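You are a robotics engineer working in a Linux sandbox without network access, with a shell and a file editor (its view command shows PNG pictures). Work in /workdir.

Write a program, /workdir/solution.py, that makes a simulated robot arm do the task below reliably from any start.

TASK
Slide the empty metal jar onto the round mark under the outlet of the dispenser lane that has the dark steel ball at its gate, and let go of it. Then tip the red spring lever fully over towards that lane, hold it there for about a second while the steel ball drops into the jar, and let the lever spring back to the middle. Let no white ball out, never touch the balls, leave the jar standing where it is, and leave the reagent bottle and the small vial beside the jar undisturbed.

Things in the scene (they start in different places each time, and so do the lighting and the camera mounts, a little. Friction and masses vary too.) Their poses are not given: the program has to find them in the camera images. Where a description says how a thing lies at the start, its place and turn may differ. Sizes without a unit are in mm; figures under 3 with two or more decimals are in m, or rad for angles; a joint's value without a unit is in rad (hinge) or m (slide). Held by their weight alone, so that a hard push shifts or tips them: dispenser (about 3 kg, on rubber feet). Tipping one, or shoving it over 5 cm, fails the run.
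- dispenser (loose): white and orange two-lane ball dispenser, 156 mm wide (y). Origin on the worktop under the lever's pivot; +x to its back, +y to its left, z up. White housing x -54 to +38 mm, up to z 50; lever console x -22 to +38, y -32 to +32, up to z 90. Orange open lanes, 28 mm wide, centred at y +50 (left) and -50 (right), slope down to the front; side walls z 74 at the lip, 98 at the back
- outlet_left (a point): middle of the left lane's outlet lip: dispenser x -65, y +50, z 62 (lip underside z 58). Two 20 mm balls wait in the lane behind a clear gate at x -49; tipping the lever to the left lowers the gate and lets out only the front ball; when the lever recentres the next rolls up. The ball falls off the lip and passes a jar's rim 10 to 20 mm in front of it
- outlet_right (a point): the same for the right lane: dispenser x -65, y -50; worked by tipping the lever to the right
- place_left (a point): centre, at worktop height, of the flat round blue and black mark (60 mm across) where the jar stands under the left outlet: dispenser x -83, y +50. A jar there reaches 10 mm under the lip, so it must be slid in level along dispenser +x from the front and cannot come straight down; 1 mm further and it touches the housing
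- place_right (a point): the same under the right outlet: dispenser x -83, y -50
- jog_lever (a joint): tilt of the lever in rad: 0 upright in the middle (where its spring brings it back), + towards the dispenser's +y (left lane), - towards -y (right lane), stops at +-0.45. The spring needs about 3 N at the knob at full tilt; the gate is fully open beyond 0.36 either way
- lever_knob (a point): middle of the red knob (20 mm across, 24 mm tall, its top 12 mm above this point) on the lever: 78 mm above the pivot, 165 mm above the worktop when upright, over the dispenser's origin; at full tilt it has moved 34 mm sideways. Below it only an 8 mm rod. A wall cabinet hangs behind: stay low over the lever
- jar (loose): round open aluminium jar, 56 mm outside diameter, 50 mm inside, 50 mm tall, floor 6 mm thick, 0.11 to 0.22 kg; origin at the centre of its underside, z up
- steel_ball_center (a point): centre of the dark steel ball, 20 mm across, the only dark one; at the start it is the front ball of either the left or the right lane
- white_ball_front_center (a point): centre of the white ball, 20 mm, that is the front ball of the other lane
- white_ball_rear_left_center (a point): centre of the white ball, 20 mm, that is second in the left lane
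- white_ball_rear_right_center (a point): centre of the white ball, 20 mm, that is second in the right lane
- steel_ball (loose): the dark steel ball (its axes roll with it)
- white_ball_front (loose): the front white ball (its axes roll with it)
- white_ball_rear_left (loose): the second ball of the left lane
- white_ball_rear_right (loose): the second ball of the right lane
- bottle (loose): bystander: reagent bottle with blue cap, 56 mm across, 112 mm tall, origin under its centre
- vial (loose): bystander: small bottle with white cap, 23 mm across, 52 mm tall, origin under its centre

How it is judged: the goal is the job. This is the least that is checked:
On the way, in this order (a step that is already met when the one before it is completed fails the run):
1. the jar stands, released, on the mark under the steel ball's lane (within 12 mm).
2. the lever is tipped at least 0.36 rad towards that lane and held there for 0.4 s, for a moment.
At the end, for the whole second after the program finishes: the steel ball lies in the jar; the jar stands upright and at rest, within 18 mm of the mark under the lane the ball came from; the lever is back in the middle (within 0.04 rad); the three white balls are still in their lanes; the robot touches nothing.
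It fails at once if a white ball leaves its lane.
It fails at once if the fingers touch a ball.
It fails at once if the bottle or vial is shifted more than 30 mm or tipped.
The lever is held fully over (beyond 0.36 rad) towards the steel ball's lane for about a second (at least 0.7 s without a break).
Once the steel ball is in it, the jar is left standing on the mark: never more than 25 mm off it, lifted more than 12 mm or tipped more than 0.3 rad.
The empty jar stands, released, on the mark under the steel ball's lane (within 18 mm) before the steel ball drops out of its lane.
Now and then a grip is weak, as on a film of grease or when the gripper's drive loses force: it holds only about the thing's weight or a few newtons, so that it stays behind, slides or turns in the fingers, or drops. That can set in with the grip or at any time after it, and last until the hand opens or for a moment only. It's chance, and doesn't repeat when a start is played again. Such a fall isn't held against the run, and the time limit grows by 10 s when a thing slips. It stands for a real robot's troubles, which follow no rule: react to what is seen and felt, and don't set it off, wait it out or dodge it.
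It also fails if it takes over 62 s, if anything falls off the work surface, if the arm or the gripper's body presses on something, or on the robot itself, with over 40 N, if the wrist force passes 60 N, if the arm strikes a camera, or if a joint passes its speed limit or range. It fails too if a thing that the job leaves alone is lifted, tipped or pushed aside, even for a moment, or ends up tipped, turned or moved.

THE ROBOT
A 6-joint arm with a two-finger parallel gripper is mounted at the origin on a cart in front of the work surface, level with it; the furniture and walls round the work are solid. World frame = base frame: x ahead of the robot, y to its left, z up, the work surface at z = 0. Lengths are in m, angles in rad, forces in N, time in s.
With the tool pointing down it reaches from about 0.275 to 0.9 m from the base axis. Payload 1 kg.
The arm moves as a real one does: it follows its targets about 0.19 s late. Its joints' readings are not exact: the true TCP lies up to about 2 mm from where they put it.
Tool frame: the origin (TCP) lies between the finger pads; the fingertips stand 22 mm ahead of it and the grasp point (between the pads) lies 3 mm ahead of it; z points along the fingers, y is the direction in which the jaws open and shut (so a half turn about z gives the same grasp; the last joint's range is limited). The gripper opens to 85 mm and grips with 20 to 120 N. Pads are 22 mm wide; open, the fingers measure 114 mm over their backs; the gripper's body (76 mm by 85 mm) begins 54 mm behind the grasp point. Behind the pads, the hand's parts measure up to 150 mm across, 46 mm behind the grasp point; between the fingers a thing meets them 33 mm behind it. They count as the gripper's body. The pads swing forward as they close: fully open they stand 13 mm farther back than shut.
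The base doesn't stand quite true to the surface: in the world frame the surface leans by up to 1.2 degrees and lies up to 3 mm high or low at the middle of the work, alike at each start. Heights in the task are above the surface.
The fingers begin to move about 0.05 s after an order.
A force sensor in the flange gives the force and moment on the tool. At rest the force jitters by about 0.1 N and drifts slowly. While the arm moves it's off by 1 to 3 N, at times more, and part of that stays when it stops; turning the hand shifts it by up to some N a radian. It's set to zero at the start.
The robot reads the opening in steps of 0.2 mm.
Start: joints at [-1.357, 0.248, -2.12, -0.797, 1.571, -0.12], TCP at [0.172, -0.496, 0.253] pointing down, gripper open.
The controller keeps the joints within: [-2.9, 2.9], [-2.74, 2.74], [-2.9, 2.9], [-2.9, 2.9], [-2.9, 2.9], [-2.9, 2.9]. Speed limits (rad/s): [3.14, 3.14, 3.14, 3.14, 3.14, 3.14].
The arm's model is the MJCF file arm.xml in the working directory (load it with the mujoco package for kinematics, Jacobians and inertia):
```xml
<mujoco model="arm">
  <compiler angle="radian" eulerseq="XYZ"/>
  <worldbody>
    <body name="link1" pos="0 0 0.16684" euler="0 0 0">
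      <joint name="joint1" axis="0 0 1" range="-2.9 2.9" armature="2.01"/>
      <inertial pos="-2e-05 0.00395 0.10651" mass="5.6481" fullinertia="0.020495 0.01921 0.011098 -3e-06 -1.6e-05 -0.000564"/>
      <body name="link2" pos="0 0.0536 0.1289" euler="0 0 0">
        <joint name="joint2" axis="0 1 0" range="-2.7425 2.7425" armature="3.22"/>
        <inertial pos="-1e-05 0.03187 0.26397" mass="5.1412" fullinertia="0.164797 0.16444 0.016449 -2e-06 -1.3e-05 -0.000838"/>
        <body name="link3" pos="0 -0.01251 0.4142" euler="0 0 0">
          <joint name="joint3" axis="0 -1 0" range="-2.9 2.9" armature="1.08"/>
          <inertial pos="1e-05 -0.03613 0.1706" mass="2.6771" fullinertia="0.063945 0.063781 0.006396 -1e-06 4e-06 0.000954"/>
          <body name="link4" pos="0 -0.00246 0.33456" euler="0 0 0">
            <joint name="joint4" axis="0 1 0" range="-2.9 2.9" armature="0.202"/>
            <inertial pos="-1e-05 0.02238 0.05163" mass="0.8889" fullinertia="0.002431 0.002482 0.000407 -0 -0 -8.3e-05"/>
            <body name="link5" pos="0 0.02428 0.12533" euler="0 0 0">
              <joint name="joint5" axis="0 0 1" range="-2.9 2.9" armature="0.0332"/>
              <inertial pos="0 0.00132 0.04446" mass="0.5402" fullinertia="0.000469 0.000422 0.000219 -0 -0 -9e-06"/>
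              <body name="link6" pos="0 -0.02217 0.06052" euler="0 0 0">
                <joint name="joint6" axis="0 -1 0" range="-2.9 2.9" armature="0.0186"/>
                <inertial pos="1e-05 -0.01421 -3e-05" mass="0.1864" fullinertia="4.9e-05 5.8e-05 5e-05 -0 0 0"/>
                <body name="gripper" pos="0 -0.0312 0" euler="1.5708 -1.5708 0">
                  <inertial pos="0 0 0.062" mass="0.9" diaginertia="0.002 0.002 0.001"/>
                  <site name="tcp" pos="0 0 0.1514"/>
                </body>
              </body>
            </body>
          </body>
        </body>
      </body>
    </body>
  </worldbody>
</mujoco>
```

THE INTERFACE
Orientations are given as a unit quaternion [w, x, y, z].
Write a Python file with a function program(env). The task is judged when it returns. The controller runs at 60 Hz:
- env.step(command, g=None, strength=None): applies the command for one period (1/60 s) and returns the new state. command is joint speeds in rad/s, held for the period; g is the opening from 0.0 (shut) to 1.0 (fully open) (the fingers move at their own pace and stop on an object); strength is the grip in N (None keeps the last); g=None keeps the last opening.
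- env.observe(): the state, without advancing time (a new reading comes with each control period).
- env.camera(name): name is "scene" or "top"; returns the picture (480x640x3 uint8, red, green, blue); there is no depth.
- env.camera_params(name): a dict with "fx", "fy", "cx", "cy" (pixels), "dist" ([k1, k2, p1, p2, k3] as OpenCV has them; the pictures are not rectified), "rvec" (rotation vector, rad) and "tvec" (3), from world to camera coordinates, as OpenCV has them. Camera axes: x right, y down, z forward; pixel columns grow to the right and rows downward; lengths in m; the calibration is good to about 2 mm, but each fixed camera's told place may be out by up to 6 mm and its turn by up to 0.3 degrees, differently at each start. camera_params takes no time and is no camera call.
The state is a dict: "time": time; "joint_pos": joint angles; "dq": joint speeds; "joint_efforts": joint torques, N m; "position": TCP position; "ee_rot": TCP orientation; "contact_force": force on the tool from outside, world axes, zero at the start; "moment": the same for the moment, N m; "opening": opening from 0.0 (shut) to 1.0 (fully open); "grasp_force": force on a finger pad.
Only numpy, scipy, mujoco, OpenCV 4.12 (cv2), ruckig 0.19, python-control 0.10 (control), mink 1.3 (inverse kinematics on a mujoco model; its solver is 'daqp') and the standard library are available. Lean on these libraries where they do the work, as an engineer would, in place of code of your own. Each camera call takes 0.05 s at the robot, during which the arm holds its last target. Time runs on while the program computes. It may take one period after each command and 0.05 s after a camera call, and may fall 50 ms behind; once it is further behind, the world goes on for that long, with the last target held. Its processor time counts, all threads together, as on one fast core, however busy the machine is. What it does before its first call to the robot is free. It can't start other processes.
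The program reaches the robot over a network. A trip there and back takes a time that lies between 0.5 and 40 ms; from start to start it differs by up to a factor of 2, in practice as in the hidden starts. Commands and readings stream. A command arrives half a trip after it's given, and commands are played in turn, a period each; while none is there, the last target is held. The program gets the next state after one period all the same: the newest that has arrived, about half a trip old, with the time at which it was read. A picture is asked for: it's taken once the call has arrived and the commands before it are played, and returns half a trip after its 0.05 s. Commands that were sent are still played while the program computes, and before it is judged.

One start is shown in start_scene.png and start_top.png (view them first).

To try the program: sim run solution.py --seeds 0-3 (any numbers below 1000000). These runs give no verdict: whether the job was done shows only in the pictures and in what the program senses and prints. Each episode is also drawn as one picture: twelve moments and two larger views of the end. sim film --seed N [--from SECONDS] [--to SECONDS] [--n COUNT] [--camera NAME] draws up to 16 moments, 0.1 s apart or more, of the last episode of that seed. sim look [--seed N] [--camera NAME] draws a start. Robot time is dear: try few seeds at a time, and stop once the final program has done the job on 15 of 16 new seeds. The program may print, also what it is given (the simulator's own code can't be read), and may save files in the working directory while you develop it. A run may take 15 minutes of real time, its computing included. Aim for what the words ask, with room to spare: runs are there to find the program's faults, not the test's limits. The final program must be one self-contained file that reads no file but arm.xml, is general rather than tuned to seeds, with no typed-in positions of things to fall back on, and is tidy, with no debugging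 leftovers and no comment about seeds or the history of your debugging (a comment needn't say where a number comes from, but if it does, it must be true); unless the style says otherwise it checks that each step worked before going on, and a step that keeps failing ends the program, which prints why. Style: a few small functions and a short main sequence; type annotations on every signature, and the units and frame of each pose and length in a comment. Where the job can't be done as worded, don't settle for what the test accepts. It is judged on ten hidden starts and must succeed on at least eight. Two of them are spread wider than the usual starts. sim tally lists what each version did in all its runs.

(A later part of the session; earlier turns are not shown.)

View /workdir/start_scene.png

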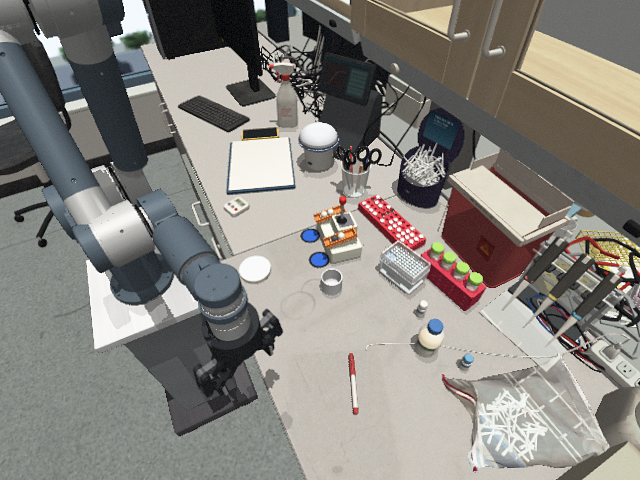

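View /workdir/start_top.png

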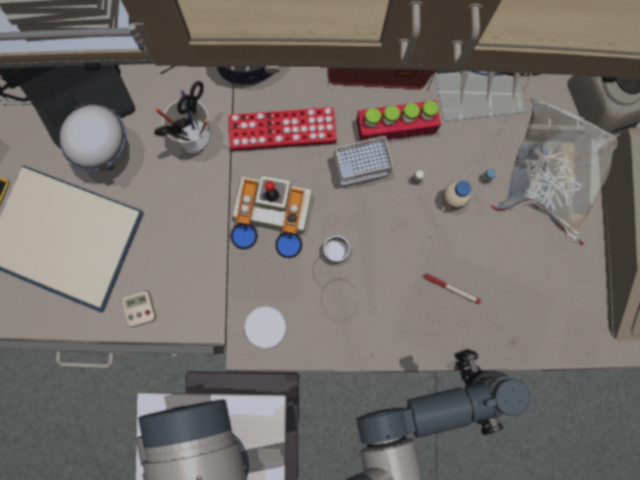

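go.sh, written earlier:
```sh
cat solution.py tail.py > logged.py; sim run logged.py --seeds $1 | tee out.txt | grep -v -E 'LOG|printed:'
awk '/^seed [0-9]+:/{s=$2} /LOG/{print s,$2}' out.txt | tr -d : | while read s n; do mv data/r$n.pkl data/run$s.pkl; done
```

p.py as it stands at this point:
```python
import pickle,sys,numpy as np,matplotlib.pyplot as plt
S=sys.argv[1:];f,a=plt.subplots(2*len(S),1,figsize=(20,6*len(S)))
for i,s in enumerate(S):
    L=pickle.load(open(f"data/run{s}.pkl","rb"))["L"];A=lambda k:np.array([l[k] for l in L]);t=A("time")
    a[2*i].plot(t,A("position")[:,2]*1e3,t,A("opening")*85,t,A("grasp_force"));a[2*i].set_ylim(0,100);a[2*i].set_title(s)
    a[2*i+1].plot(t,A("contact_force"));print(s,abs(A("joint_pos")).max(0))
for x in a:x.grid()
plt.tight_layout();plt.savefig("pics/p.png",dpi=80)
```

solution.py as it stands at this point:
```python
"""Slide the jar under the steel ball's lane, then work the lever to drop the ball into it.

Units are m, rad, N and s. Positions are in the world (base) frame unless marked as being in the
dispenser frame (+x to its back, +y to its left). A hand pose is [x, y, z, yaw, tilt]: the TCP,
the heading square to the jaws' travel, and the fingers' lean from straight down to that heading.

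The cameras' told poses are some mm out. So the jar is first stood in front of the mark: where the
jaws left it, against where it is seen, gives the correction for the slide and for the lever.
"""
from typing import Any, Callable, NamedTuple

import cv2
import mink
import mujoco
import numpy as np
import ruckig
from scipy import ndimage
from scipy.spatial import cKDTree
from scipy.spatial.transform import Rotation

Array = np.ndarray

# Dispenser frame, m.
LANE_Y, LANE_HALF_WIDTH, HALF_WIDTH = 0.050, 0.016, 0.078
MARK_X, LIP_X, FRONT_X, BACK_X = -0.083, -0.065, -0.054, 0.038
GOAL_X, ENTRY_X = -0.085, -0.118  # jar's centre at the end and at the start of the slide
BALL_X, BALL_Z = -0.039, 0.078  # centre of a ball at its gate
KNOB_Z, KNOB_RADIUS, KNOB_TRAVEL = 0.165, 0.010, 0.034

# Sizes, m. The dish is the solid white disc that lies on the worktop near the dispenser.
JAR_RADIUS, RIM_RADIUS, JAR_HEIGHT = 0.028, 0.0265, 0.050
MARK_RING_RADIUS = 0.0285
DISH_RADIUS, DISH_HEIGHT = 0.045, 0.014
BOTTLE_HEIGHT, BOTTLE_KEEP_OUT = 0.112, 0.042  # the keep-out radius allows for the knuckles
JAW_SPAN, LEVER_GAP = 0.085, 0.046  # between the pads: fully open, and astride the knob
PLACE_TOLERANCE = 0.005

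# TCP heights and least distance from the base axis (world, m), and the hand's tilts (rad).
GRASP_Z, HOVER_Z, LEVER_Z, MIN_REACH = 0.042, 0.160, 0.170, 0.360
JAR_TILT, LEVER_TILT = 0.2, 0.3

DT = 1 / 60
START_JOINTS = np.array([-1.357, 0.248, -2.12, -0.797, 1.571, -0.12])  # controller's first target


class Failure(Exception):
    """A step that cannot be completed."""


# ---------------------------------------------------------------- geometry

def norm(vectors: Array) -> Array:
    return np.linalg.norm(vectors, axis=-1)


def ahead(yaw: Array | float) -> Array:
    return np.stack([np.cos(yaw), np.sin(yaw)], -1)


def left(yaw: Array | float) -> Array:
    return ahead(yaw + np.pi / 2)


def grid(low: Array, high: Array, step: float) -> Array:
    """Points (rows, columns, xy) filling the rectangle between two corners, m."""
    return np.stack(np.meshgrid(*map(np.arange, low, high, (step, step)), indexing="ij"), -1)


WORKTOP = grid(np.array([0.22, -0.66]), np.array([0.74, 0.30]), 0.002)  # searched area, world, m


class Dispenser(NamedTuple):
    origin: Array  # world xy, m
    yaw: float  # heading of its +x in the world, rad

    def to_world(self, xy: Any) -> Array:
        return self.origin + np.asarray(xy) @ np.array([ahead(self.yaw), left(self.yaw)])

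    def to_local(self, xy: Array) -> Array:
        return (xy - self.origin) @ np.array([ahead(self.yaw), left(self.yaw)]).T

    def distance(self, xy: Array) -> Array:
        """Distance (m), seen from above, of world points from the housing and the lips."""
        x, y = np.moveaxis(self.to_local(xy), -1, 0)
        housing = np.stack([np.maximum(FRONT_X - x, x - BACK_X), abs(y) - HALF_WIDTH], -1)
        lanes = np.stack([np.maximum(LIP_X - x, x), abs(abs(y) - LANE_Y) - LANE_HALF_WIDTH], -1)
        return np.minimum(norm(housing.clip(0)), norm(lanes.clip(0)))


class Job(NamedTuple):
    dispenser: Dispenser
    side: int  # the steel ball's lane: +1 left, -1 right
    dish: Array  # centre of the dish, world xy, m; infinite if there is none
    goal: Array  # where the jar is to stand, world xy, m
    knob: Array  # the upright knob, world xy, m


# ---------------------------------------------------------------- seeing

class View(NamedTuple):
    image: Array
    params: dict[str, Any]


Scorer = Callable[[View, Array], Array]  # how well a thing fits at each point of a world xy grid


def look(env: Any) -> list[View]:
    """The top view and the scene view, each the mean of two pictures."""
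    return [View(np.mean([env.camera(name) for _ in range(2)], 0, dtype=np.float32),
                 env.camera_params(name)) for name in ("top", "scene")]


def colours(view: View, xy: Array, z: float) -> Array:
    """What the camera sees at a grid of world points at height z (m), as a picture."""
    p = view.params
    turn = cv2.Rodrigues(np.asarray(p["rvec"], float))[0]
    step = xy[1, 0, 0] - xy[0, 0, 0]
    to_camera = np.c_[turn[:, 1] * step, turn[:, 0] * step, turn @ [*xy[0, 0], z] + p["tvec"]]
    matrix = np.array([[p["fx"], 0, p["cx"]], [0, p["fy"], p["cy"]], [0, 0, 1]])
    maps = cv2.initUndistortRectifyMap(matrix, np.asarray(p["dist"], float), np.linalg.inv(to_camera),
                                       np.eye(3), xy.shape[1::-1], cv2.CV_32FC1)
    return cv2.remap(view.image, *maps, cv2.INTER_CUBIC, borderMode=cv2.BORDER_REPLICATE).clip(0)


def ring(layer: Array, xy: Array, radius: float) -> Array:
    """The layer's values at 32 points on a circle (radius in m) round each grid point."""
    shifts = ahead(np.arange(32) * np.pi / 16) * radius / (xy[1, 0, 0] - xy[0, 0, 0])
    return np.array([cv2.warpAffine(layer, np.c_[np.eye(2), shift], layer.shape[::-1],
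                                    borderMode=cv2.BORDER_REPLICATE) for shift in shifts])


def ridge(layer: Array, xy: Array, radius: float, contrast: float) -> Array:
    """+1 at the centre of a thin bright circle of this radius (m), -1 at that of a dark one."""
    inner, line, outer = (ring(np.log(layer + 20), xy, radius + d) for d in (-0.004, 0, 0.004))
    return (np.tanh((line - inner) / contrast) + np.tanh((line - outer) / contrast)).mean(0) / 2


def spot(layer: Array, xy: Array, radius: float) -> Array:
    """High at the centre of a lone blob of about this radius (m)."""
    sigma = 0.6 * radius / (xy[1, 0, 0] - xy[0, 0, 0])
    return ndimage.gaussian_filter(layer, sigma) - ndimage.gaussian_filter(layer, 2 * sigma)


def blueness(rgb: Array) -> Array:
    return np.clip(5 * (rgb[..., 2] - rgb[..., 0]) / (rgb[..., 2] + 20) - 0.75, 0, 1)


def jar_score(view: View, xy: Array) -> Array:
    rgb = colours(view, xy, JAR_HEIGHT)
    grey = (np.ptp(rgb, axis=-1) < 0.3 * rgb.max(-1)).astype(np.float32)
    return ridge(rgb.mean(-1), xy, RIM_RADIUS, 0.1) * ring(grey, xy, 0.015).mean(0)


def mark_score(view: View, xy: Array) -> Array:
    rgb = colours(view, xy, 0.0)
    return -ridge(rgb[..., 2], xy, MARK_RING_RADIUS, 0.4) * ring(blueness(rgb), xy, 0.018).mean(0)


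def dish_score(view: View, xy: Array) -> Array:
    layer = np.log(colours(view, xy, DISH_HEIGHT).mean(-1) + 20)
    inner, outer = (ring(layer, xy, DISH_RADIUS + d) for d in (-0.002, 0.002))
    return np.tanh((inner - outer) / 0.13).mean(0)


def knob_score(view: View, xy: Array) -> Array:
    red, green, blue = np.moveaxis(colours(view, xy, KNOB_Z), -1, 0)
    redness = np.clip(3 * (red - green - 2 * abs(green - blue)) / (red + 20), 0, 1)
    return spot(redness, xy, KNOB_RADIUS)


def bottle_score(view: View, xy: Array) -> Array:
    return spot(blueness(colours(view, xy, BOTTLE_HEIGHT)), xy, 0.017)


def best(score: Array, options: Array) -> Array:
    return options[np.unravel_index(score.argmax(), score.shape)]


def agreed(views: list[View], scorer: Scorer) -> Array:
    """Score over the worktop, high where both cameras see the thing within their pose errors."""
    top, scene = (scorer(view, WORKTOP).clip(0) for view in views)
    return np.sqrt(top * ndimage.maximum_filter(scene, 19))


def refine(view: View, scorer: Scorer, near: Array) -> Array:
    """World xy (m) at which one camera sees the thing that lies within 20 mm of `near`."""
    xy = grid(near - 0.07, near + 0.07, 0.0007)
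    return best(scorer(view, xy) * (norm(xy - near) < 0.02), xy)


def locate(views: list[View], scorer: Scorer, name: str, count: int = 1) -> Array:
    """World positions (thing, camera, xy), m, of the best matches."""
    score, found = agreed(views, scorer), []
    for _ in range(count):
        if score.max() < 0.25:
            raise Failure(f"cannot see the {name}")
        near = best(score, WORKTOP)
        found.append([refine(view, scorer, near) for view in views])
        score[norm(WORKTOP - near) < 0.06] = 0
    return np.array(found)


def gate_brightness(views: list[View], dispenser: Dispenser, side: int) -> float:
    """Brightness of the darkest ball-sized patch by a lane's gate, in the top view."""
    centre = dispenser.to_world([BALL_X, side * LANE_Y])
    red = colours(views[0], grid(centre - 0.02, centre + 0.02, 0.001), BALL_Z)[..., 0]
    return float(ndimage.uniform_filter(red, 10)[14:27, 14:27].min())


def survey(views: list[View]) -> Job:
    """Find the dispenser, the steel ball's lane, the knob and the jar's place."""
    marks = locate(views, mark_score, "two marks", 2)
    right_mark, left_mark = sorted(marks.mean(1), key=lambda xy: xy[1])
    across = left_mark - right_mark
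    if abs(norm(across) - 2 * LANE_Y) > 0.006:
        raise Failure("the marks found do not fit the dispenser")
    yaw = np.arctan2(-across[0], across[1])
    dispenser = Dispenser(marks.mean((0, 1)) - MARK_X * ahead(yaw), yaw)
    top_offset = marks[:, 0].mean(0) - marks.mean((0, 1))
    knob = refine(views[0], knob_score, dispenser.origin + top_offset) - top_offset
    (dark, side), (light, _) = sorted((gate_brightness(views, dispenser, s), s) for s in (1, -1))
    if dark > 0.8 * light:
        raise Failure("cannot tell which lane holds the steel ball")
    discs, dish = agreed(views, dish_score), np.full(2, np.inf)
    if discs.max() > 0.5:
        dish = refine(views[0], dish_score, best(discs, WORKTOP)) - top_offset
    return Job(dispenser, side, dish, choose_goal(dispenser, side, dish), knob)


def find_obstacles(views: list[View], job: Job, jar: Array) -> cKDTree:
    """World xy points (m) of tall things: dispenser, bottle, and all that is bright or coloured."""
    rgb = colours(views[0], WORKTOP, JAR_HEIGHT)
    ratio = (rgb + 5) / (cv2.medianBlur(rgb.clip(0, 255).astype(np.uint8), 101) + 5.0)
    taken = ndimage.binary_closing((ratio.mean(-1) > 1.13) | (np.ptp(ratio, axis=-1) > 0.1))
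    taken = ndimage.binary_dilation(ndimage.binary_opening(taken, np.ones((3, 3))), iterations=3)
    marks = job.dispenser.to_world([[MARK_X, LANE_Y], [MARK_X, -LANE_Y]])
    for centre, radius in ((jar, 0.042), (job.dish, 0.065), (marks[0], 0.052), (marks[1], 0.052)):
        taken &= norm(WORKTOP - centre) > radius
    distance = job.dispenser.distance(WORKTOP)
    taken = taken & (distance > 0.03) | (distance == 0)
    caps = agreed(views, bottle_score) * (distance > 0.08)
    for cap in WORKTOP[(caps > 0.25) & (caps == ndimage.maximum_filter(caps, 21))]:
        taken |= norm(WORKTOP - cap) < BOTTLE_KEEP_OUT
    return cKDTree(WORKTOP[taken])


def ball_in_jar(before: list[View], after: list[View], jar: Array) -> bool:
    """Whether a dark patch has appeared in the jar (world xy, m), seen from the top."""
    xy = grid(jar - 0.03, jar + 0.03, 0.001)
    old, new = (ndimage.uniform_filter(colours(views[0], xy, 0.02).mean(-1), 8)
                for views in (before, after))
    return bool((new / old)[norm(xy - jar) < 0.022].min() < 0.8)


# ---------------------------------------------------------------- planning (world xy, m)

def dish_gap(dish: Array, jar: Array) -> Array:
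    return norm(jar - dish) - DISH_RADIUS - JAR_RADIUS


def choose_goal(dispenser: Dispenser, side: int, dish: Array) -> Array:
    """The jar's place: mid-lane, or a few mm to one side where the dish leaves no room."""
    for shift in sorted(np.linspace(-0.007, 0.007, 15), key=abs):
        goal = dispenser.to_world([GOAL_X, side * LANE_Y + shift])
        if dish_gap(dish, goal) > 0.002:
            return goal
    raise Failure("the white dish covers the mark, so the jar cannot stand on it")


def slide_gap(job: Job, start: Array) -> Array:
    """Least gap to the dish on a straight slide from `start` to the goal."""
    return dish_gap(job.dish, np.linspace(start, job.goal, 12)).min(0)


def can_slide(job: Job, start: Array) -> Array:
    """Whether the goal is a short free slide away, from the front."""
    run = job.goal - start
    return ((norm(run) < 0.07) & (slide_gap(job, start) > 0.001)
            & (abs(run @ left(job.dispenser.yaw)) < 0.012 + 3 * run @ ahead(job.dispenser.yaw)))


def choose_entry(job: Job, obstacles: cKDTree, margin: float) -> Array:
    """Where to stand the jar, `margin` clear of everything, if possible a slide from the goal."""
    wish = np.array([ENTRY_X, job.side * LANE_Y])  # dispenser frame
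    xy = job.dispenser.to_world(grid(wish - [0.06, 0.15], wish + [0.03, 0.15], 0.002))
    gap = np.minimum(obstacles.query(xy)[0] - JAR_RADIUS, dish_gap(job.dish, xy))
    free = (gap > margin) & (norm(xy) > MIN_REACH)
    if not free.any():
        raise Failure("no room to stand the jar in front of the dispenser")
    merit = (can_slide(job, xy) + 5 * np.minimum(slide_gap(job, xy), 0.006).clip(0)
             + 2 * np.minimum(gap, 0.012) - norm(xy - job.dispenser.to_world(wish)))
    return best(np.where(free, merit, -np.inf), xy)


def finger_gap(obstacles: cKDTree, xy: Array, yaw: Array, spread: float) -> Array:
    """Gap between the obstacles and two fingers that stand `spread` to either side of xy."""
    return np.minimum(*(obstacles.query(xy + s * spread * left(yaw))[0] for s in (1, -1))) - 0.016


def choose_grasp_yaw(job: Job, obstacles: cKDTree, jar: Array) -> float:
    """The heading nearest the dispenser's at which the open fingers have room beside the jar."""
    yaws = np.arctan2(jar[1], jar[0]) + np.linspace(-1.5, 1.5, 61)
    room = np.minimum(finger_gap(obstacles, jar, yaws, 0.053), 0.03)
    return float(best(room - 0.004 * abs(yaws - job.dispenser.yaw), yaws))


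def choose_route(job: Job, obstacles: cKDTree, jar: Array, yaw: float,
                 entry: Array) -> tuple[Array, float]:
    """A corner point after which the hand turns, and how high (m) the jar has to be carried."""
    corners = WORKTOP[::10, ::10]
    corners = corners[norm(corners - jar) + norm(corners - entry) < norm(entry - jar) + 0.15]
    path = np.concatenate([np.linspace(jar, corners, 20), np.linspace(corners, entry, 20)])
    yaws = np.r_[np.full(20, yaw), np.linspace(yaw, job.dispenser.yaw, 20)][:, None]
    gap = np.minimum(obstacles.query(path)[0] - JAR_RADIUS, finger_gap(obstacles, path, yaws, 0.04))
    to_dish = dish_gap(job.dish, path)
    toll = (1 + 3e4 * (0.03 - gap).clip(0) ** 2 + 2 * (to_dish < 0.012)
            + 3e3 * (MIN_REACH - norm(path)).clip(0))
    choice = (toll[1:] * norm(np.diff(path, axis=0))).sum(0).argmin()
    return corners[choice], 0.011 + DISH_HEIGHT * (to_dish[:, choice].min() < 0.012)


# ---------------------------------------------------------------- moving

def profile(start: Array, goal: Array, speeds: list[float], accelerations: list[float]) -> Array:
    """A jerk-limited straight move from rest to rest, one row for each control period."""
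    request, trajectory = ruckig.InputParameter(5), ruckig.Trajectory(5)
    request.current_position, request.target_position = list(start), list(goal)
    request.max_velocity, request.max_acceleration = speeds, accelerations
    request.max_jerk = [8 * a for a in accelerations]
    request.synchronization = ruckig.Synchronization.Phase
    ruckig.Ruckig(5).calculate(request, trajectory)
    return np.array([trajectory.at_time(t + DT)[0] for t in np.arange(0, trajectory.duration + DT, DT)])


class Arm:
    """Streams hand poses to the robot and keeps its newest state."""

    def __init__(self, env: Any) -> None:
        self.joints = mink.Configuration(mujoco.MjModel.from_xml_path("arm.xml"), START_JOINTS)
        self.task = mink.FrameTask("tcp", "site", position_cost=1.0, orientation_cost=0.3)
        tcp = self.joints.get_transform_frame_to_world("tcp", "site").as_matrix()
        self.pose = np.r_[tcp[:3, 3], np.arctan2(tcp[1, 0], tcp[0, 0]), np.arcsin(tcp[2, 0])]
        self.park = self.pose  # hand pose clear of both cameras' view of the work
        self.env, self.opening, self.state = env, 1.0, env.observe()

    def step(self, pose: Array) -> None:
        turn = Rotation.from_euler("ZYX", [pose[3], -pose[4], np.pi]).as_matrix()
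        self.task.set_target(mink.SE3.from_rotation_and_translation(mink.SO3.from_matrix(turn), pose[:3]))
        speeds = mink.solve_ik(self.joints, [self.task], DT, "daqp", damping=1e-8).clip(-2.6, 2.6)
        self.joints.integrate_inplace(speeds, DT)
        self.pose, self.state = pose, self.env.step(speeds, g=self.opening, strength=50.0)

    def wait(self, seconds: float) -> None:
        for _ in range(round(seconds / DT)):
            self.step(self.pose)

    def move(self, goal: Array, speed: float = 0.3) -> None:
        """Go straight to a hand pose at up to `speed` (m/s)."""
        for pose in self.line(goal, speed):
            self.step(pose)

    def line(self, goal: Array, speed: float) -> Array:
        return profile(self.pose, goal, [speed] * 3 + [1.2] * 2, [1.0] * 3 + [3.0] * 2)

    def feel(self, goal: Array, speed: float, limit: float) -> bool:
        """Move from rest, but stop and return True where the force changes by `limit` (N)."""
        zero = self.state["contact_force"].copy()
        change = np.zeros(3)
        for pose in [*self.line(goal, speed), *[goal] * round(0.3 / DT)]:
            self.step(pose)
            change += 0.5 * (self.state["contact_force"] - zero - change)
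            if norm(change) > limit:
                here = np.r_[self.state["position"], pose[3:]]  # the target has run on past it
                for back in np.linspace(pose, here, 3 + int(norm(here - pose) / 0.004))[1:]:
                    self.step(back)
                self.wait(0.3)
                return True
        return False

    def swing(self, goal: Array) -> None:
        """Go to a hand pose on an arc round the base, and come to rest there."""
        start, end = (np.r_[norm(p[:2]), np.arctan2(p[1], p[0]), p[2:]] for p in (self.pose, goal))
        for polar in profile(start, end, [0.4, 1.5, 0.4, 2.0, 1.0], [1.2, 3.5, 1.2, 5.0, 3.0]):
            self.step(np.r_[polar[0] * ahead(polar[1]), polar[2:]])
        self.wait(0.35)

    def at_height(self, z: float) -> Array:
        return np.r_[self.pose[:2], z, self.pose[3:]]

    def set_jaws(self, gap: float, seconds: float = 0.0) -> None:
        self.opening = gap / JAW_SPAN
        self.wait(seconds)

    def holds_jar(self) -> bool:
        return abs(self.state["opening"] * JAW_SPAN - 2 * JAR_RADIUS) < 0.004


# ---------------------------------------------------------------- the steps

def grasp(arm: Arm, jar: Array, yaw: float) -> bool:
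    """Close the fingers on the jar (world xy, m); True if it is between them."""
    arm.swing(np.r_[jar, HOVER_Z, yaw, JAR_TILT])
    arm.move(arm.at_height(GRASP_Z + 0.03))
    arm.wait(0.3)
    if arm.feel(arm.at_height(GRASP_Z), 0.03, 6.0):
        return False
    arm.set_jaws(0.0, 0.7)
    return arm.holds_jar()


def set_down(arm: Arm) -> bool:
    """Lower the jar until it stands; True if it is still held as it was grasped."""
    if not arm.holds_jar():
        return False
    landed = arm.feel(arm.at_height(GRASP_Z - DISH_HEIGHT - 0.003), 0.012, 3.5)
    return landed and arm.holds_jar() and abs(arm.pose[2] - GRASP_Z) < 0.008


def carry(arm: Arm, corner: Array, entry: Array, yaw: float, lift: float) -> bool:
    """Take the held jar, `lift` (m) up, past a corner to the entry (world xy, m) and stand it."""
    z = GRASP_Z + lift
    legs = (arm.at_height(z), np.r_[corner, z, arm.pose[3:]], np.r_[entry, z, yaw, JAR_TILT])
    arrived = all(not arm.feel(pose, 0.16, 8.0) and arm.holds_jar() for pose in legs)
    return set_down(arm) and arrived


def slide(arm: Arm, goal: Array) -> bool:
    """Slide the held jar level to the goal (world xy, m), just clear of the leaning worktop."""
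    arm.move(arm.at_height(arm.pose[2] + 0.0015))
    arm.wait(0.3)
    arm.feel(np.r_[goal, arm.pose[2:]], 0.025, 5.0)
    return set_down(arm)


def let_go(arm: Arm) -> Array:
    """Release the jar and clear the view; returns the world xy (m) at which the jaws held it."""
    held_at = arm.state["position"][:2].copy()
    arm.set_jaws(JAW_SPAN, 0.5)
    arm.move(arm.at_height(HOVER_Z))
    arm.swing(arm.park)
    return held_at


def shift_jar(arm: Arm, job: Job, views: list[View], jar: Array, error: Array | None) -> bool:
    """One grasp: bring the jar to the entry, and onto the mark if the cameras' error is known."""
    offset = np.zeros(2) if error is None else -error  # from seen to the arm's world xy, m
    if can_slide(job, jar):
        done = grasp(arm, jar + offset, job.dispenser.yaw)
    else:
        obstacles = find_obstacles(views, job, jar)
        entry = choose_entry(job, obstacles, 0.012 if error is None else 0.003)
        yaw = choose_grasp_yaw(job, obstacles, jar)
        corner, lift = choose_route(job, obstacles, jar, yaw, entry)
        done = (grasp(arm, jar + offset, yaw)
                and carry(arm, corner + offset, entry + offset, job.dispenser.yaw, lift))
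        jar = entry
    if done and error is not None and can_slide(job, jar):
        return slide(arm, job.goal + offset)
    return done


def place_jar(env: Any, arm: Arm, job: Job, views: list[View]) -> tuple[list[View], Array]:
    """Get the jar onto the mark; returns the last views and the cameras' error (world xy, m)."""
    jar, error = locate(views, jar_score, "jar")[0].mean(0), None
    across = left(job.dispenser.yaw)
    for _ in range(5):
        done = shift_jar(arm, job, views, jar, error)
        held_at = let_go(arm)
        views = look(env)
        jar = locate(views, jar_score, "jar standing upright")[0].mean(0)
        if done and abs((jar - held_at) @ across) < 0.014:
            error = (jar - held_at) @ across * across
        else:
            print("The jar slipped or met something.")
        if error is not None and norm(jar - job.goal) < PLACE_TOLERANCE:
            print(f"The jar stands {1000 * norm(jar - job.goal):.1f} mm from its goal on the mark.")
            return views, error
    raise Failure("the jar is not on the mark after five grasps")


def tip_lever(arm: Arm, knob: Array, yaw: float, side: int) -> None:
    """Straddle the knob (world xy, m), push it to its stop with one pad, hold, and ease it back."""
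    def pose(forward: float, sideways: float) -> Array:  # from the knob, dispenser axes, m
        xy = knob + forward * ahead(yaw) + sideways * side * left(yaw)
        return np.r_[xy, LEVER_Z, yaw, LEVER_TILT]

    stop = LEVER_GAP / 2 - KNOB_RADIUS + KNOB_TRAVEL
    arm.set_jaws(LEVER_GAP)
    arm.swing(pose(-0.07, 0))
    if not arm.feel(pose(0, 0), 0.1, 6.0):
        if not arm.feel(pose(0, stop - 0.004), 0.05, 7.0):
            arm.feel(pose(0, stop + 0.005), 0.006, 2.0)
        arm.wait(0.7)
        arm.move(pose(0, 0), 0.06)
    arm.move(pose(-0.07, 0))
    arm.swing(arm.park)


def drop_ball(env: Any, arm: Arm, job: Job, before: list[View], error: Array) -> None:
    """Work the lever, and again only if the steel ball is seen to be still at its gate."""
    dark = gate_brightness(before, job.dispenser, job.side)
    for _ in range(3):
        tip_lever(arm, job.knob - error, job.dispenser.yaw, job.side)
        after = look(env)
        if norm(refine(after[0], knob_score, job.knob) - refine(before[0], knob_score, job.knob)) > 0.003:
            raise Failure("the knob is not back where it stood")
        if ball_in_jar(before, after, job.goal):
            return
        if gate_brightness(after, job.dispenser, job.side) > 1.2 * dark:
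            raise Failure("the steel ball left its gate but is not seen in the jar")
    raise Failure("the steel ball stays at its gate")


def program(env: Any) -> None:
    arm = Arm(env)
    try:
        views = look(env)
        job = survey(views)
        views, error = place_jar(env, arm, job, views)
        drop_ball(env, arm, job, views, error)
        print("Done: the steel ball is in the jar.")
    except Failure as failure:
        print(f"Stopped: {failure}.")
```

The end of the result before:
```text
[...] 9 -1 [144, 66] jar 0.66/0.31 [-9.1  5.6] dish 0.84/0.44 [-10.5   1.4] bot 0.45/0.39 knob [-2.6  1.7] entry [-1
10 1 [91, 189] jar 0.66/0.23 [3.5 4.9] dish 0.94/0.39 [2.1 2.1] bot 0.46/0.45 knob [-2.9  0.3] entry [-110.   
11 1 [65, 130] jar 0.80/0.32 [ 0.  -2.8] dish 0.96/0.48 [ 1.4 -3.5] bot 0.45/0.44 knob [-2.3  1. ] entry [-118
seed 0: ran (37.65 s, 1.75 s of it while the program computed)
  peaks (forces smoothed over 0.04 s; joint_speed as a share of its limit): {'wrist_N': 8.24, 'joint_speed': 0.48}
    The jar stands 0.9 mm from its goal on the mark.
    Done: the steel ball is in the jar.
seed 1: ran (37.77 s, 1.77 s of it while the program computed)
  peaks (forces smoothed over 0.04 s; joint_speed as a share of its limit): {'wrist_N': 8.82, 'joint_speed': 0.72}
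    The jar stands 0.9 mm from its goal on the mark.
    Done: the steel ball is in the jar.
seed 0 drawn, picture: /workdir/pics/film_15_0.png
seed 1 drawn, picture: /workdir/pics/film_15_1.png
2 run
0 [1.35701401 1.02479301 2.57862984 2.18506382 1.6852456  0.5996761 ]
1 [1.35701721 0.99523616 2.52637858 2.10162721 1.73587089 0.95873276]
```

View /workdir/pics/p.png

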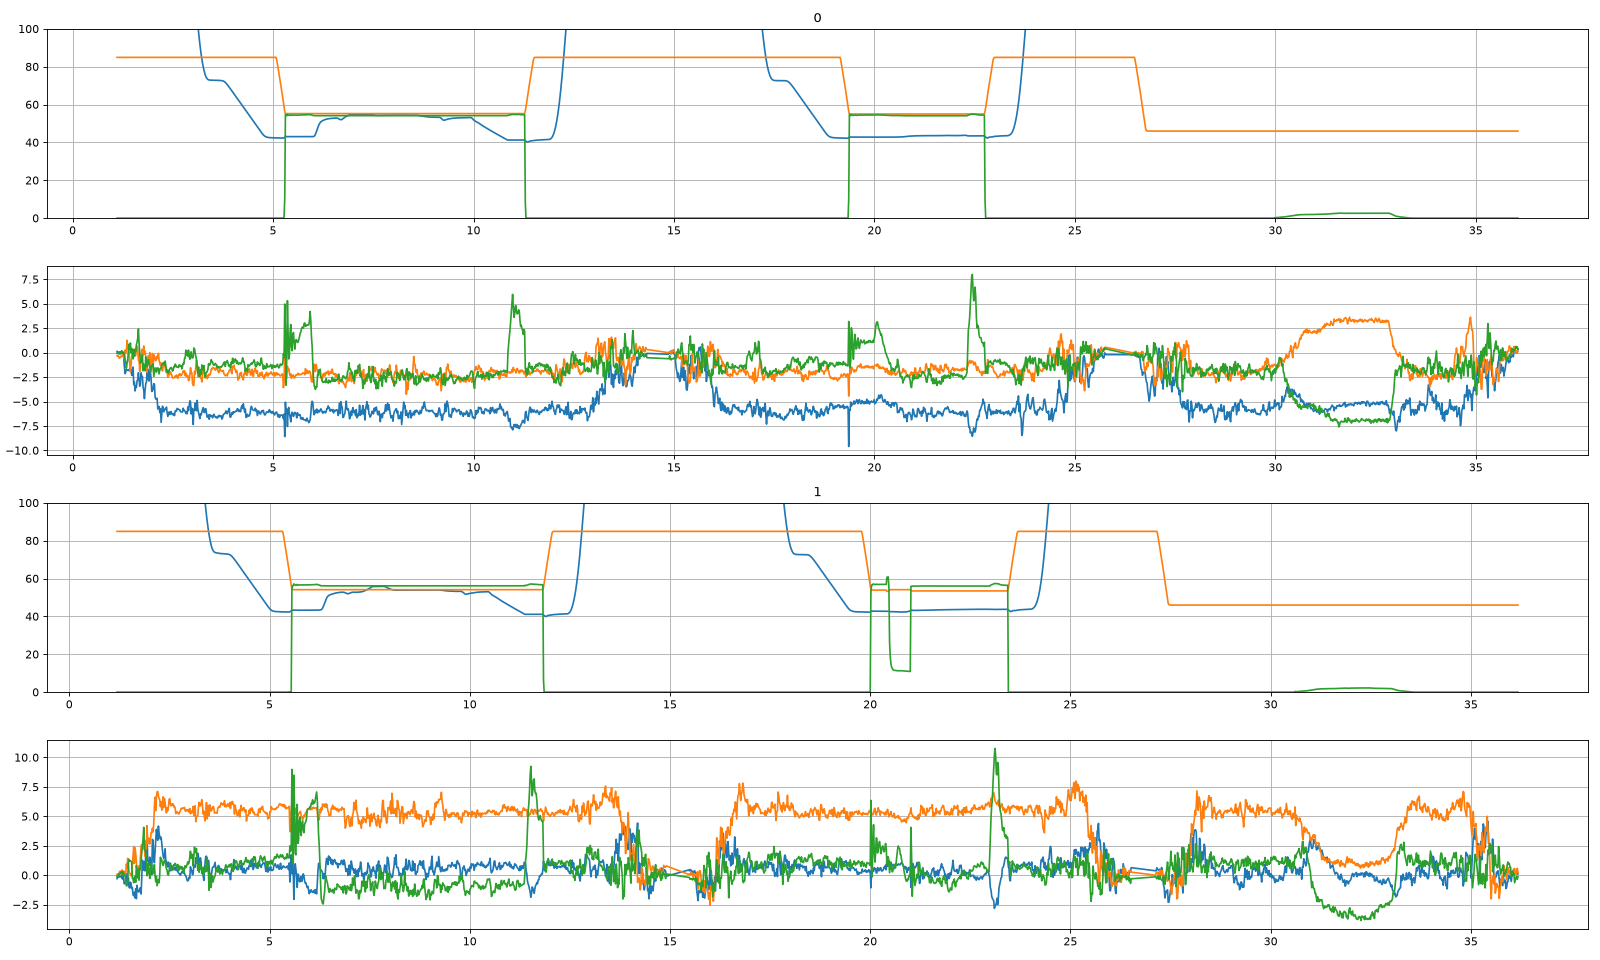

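```bash
cd /workdir; cat > lv.py <<'E'
import pickle,sys,numpy as np,matplotlib.pyplot as plt,cv2
from solution import *
S=sys.argv[1:];f,a=plt.subplots(len(S),4,figsize=(18,3.2*len(S)),squeeze=False)
for i,s in enumerate(S):
    d=pickle.load(open(f"data/run{s}.pkl","rb"));L=d["L"];A=lambda k:np.array([l[k] for l in L]);t=A("time");P=d["P"]
    V=[View(P[k][2].astype(np.float32),d["p"][P[k][0]]) for k in(0,2)];job=survey(V)
    loc=job.dispenser.to_local(A("position")[:,:2]);m=(loc[:,0]>-.012)&(abs(loc[:,1])<.07)&(A("opening")<.6)
    if m.any():
        y=(loc[m,1]-loc[m,1][0])*job.side*1e3-13
        a[i,0].plot(y,2*A("grasp_force")[m],".-");a[i,0].set_title(s);a[i,0].grid();a[i,1].plot(t[m],y,t[m],2*A("grasp_force")[m]);a[i,1].plot(t[m],(A("contact_force")[m]-A("contact_force")[m][0])[:,1:]);a[i,1].grid()
    o=job.dispenser.to_world([-.05,0])
    for j,k in((2,-3),(3,-1)):
        a[i,j].imshow(colours(View(P[k][2],d["p"][P[k][0]]),grid(o-[.1,.14],o+[.1,.14],.0007),.05)[::-1,::-1]);a[i,j].axis("off")
plt.tight_layout();plt.savefig("pics/p.png",dpi=80)
E
python3 lv.py 0 1
```

View /workdir/pics/p.png

View /workdir/pics/film_15_1.png

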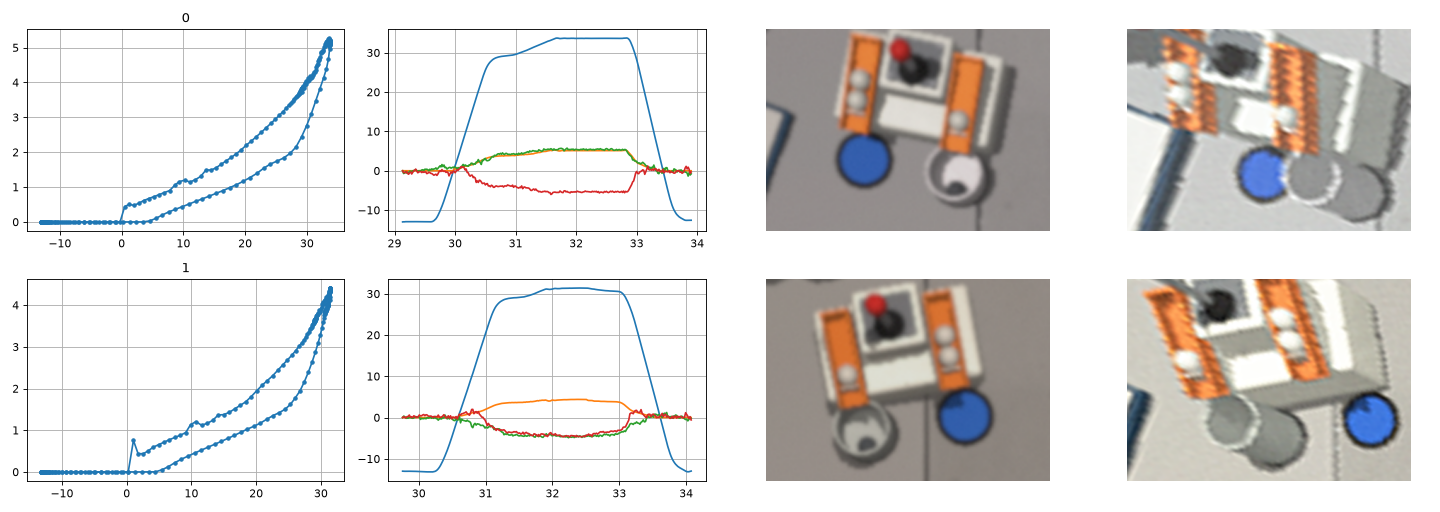

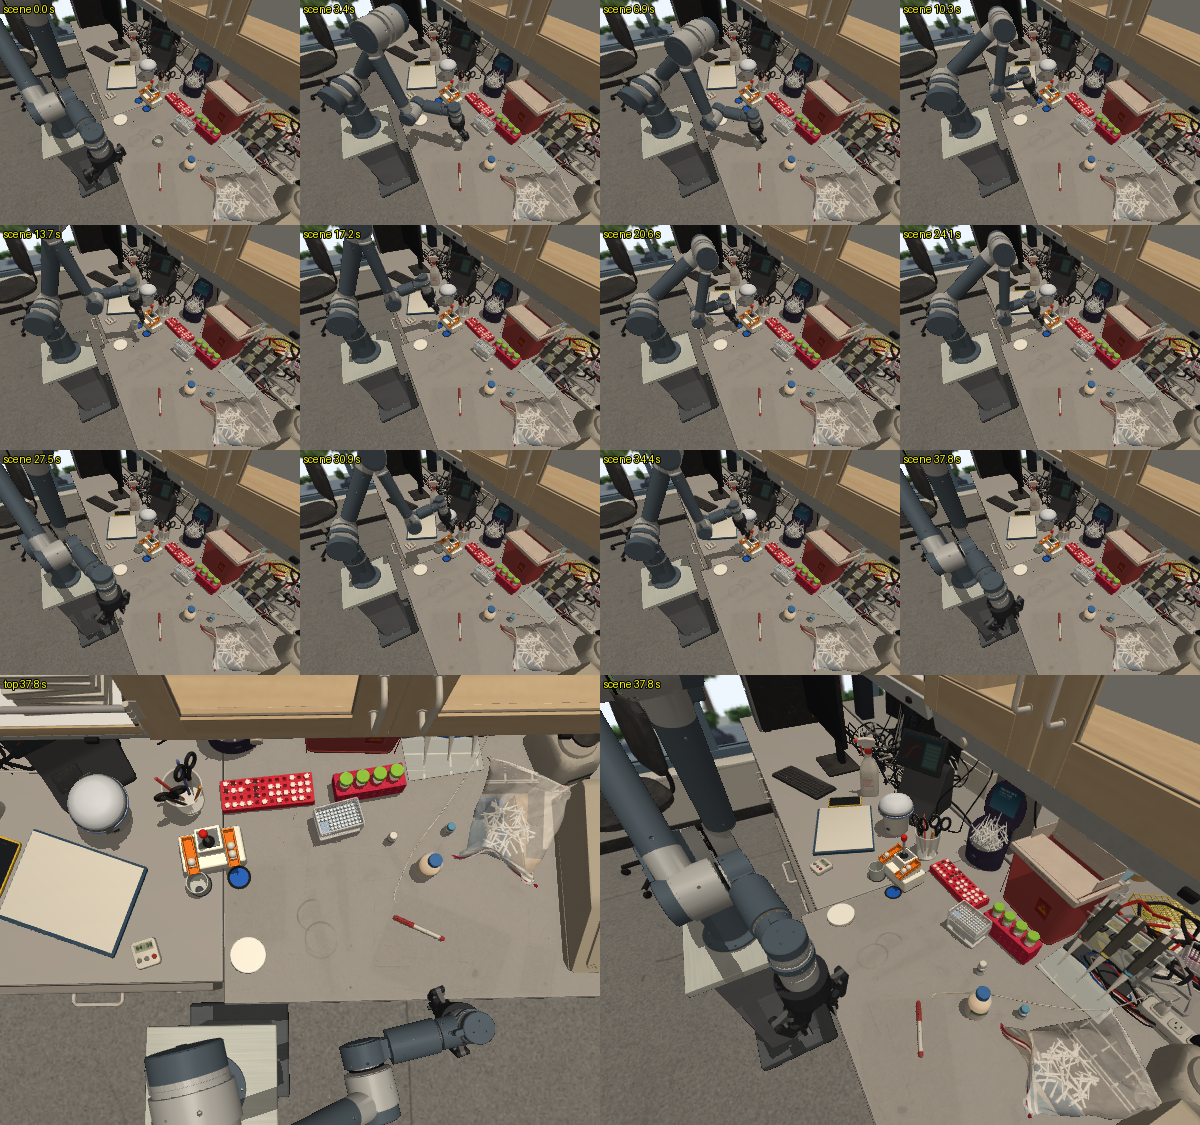

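```bash
cd /workdir; python3 - <<'E'
s=open("solution.py").read()
def between(a,b,new):
    global s
    i=s.index(a);j=s.index(b,i);s=s[:i]+new+s[j:]
between("    def feel(","    def swing(",'''    def move_until(self, goal: Array, speed: float, event: Callable[[], bool]) -> bool:
        """Go straight to a hand pose, but stop and return True where the event happens."""
        for pose in [*self.line(goal, speed), *[goal] * round(0.3 / DT)]:
            self.step(pose)
            if event():
                here = np.r_[self.state["position"], pose[3:]]  # the target has run on past it
                for back in np.linspace(pose, here, 3 + int(norm(here - pose) / 0.004))[1:]:
                    self.step(back)
                self.wait(0.3)
                return True
        return False

    def feel(self, goal: Array, speed: float, limit: float) -> bool:
        """Move from rest, but stop and return True where the wrist force changes by `limit` (N)."""
        zero = np.mean(self.forces, 0)
        return self.move_until(goal, speed, lambda: norm(np.mean(self.forces, 0) - zero) > limit)

''')
between("def tip_lever(","def drop_ball(",'''def tip_lever(arm: Arm, knob: Array, yaw: float, side: int) -> None:
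    """Straddle the knob (world xy, m), push it to its stop with one pad, hold, and ease it back."""
    sideways, down = np.r_[side * left(yaw), 0, 0, 0], np.array([0, 0, -1, 0, 0])
    astride, clear = (np.r_[knob - back * ahead(yaw), LEVER_Z, yaw, LEVER_TILT] for back in (0.002, 0.07))
    arm.set_jaws(LEVER_GAP)
    arm.swing(clear)
    if (not arm.feel(astride, 0.1, 6.0)
            and arm.move_until(astride + 0.026 * sideways, 0.03, lambda: arm.pad_force() > 0.1)):
        nearly, beyond = (arm.pose + LEVER_LENGTH * (np.sin(tilt) * sideways + (1 - np.cos(tilt)) * down)
                          for tilt in (LEVER_STOP - 0.04, LEVER_STOP + 0.06))
        arm.feel(nearly, 0.05, 9.0)
        spring = arm.pad_force()
        if not arm.move_until(beyond, 0.006, lambda: arm.pad_force() > spring + 1.0):
            print("The lever's stop was not felt.")
        arm.wait(0.6)
        arm.move(astride, 0.06)
    else:
        print("The pad did not meet the knob as expected.")
    arm.move(clear)
    arm.swing(arm.park)


''')
def r(a,b):
    global s
    assert s.count(a)==1,a
    s=s.replace(a,b)
r("KNOB_Z, KNOB_RADIUS, KNOB_TRAVEL = 0.165, 0.010, 0.034","KNOB_Z, KNOB_RADIUS, LEVER_LENGTH = 0.165, 0.010, 0.078\nLEVER_STOP = 0.45  # rad")
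r("0.160, 0.170,","0.160, 0.176,")
r("from typing","from collections import deque\nfrom typing")
r("env, 1.0, env.observe()\n",'env, 1.0, env.observe()\n        self.forces = deque([self.state["contact_force"]], maxlen=3)  # newest wrist forces, world, N\n')
r("strength=50.0)\n",'strength=50.0)\n        self.forces.append(self.state["contact_force"])\n')
r("    def holds_jar",'''    def pad_force(self) -> float:
        return self.state["grasp_force"]

    def holds_jar''')
r("JAR_RADIUS) < 0.004","JAR_RADIUS) < 0.005")
r("discs.max() > 0.5:","discs.max() > 0.52:")
open("solution.py","w").write(s)
E
sh go.sh 9-11; python3 p.py 9 10 11; cp pics/p.png pics/q.png; python3 lv.py 9 10 11
```

View /workdir/pics/p.png

View /workdir/pics/q.png

```text
seed 9: ran (37.16 s, 1.67 s of it while the program computed)
  peaks (forces smoothed over 0.04 s; joint_speed as a share of its limit): {'wrist_N': 8.1, 'joint_speed': 0.44}
    The jar stands 2.4 mm from its goal on the mark.
    Done: the steel ball is in the jar.
seed 10: ran (39.02 s, 1.93 s of it while the program computed)
  peaks (forces smoothed over 0.04 s; joint_speed as a share of its limit): {'wrist_N': 9.59, 'joint_speed': 0.51}
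    The jar stands 0.4 mm from its goal on the mark.
    Done: the steel ball is in the jar.
seed 11: ran (39.82 s, 1.83 s of it while the program computed)
  peaks (forces smoothed over 0.04 s; joint_speed as a share of its limit): {'wrist_N': 11.31, 'joint_speed': 0.56}
    The jar stands 0.7 mm from its goal on the mark.
    Done: the steel ball is in the jar.
seed 9 drawn, picture: /workdir/pics/film_18_9.png
seed 10 drawn, picture: /workdir/pics/film_18_10.png
seed 11 drawn, picture: /workdir/pics/film_18_11.png
3 run
9 [1.35700445 1.01438236 2.57671026 2.06344016 1.73091659 0.69182394]
10 [1.35699794 1.13923968 2.81047616 2.54155846 1.69476011 0.66305926]
11 [1.35700221 1.03594071 2.64747793 2.24753323 1.68314776 0.58273029]
```

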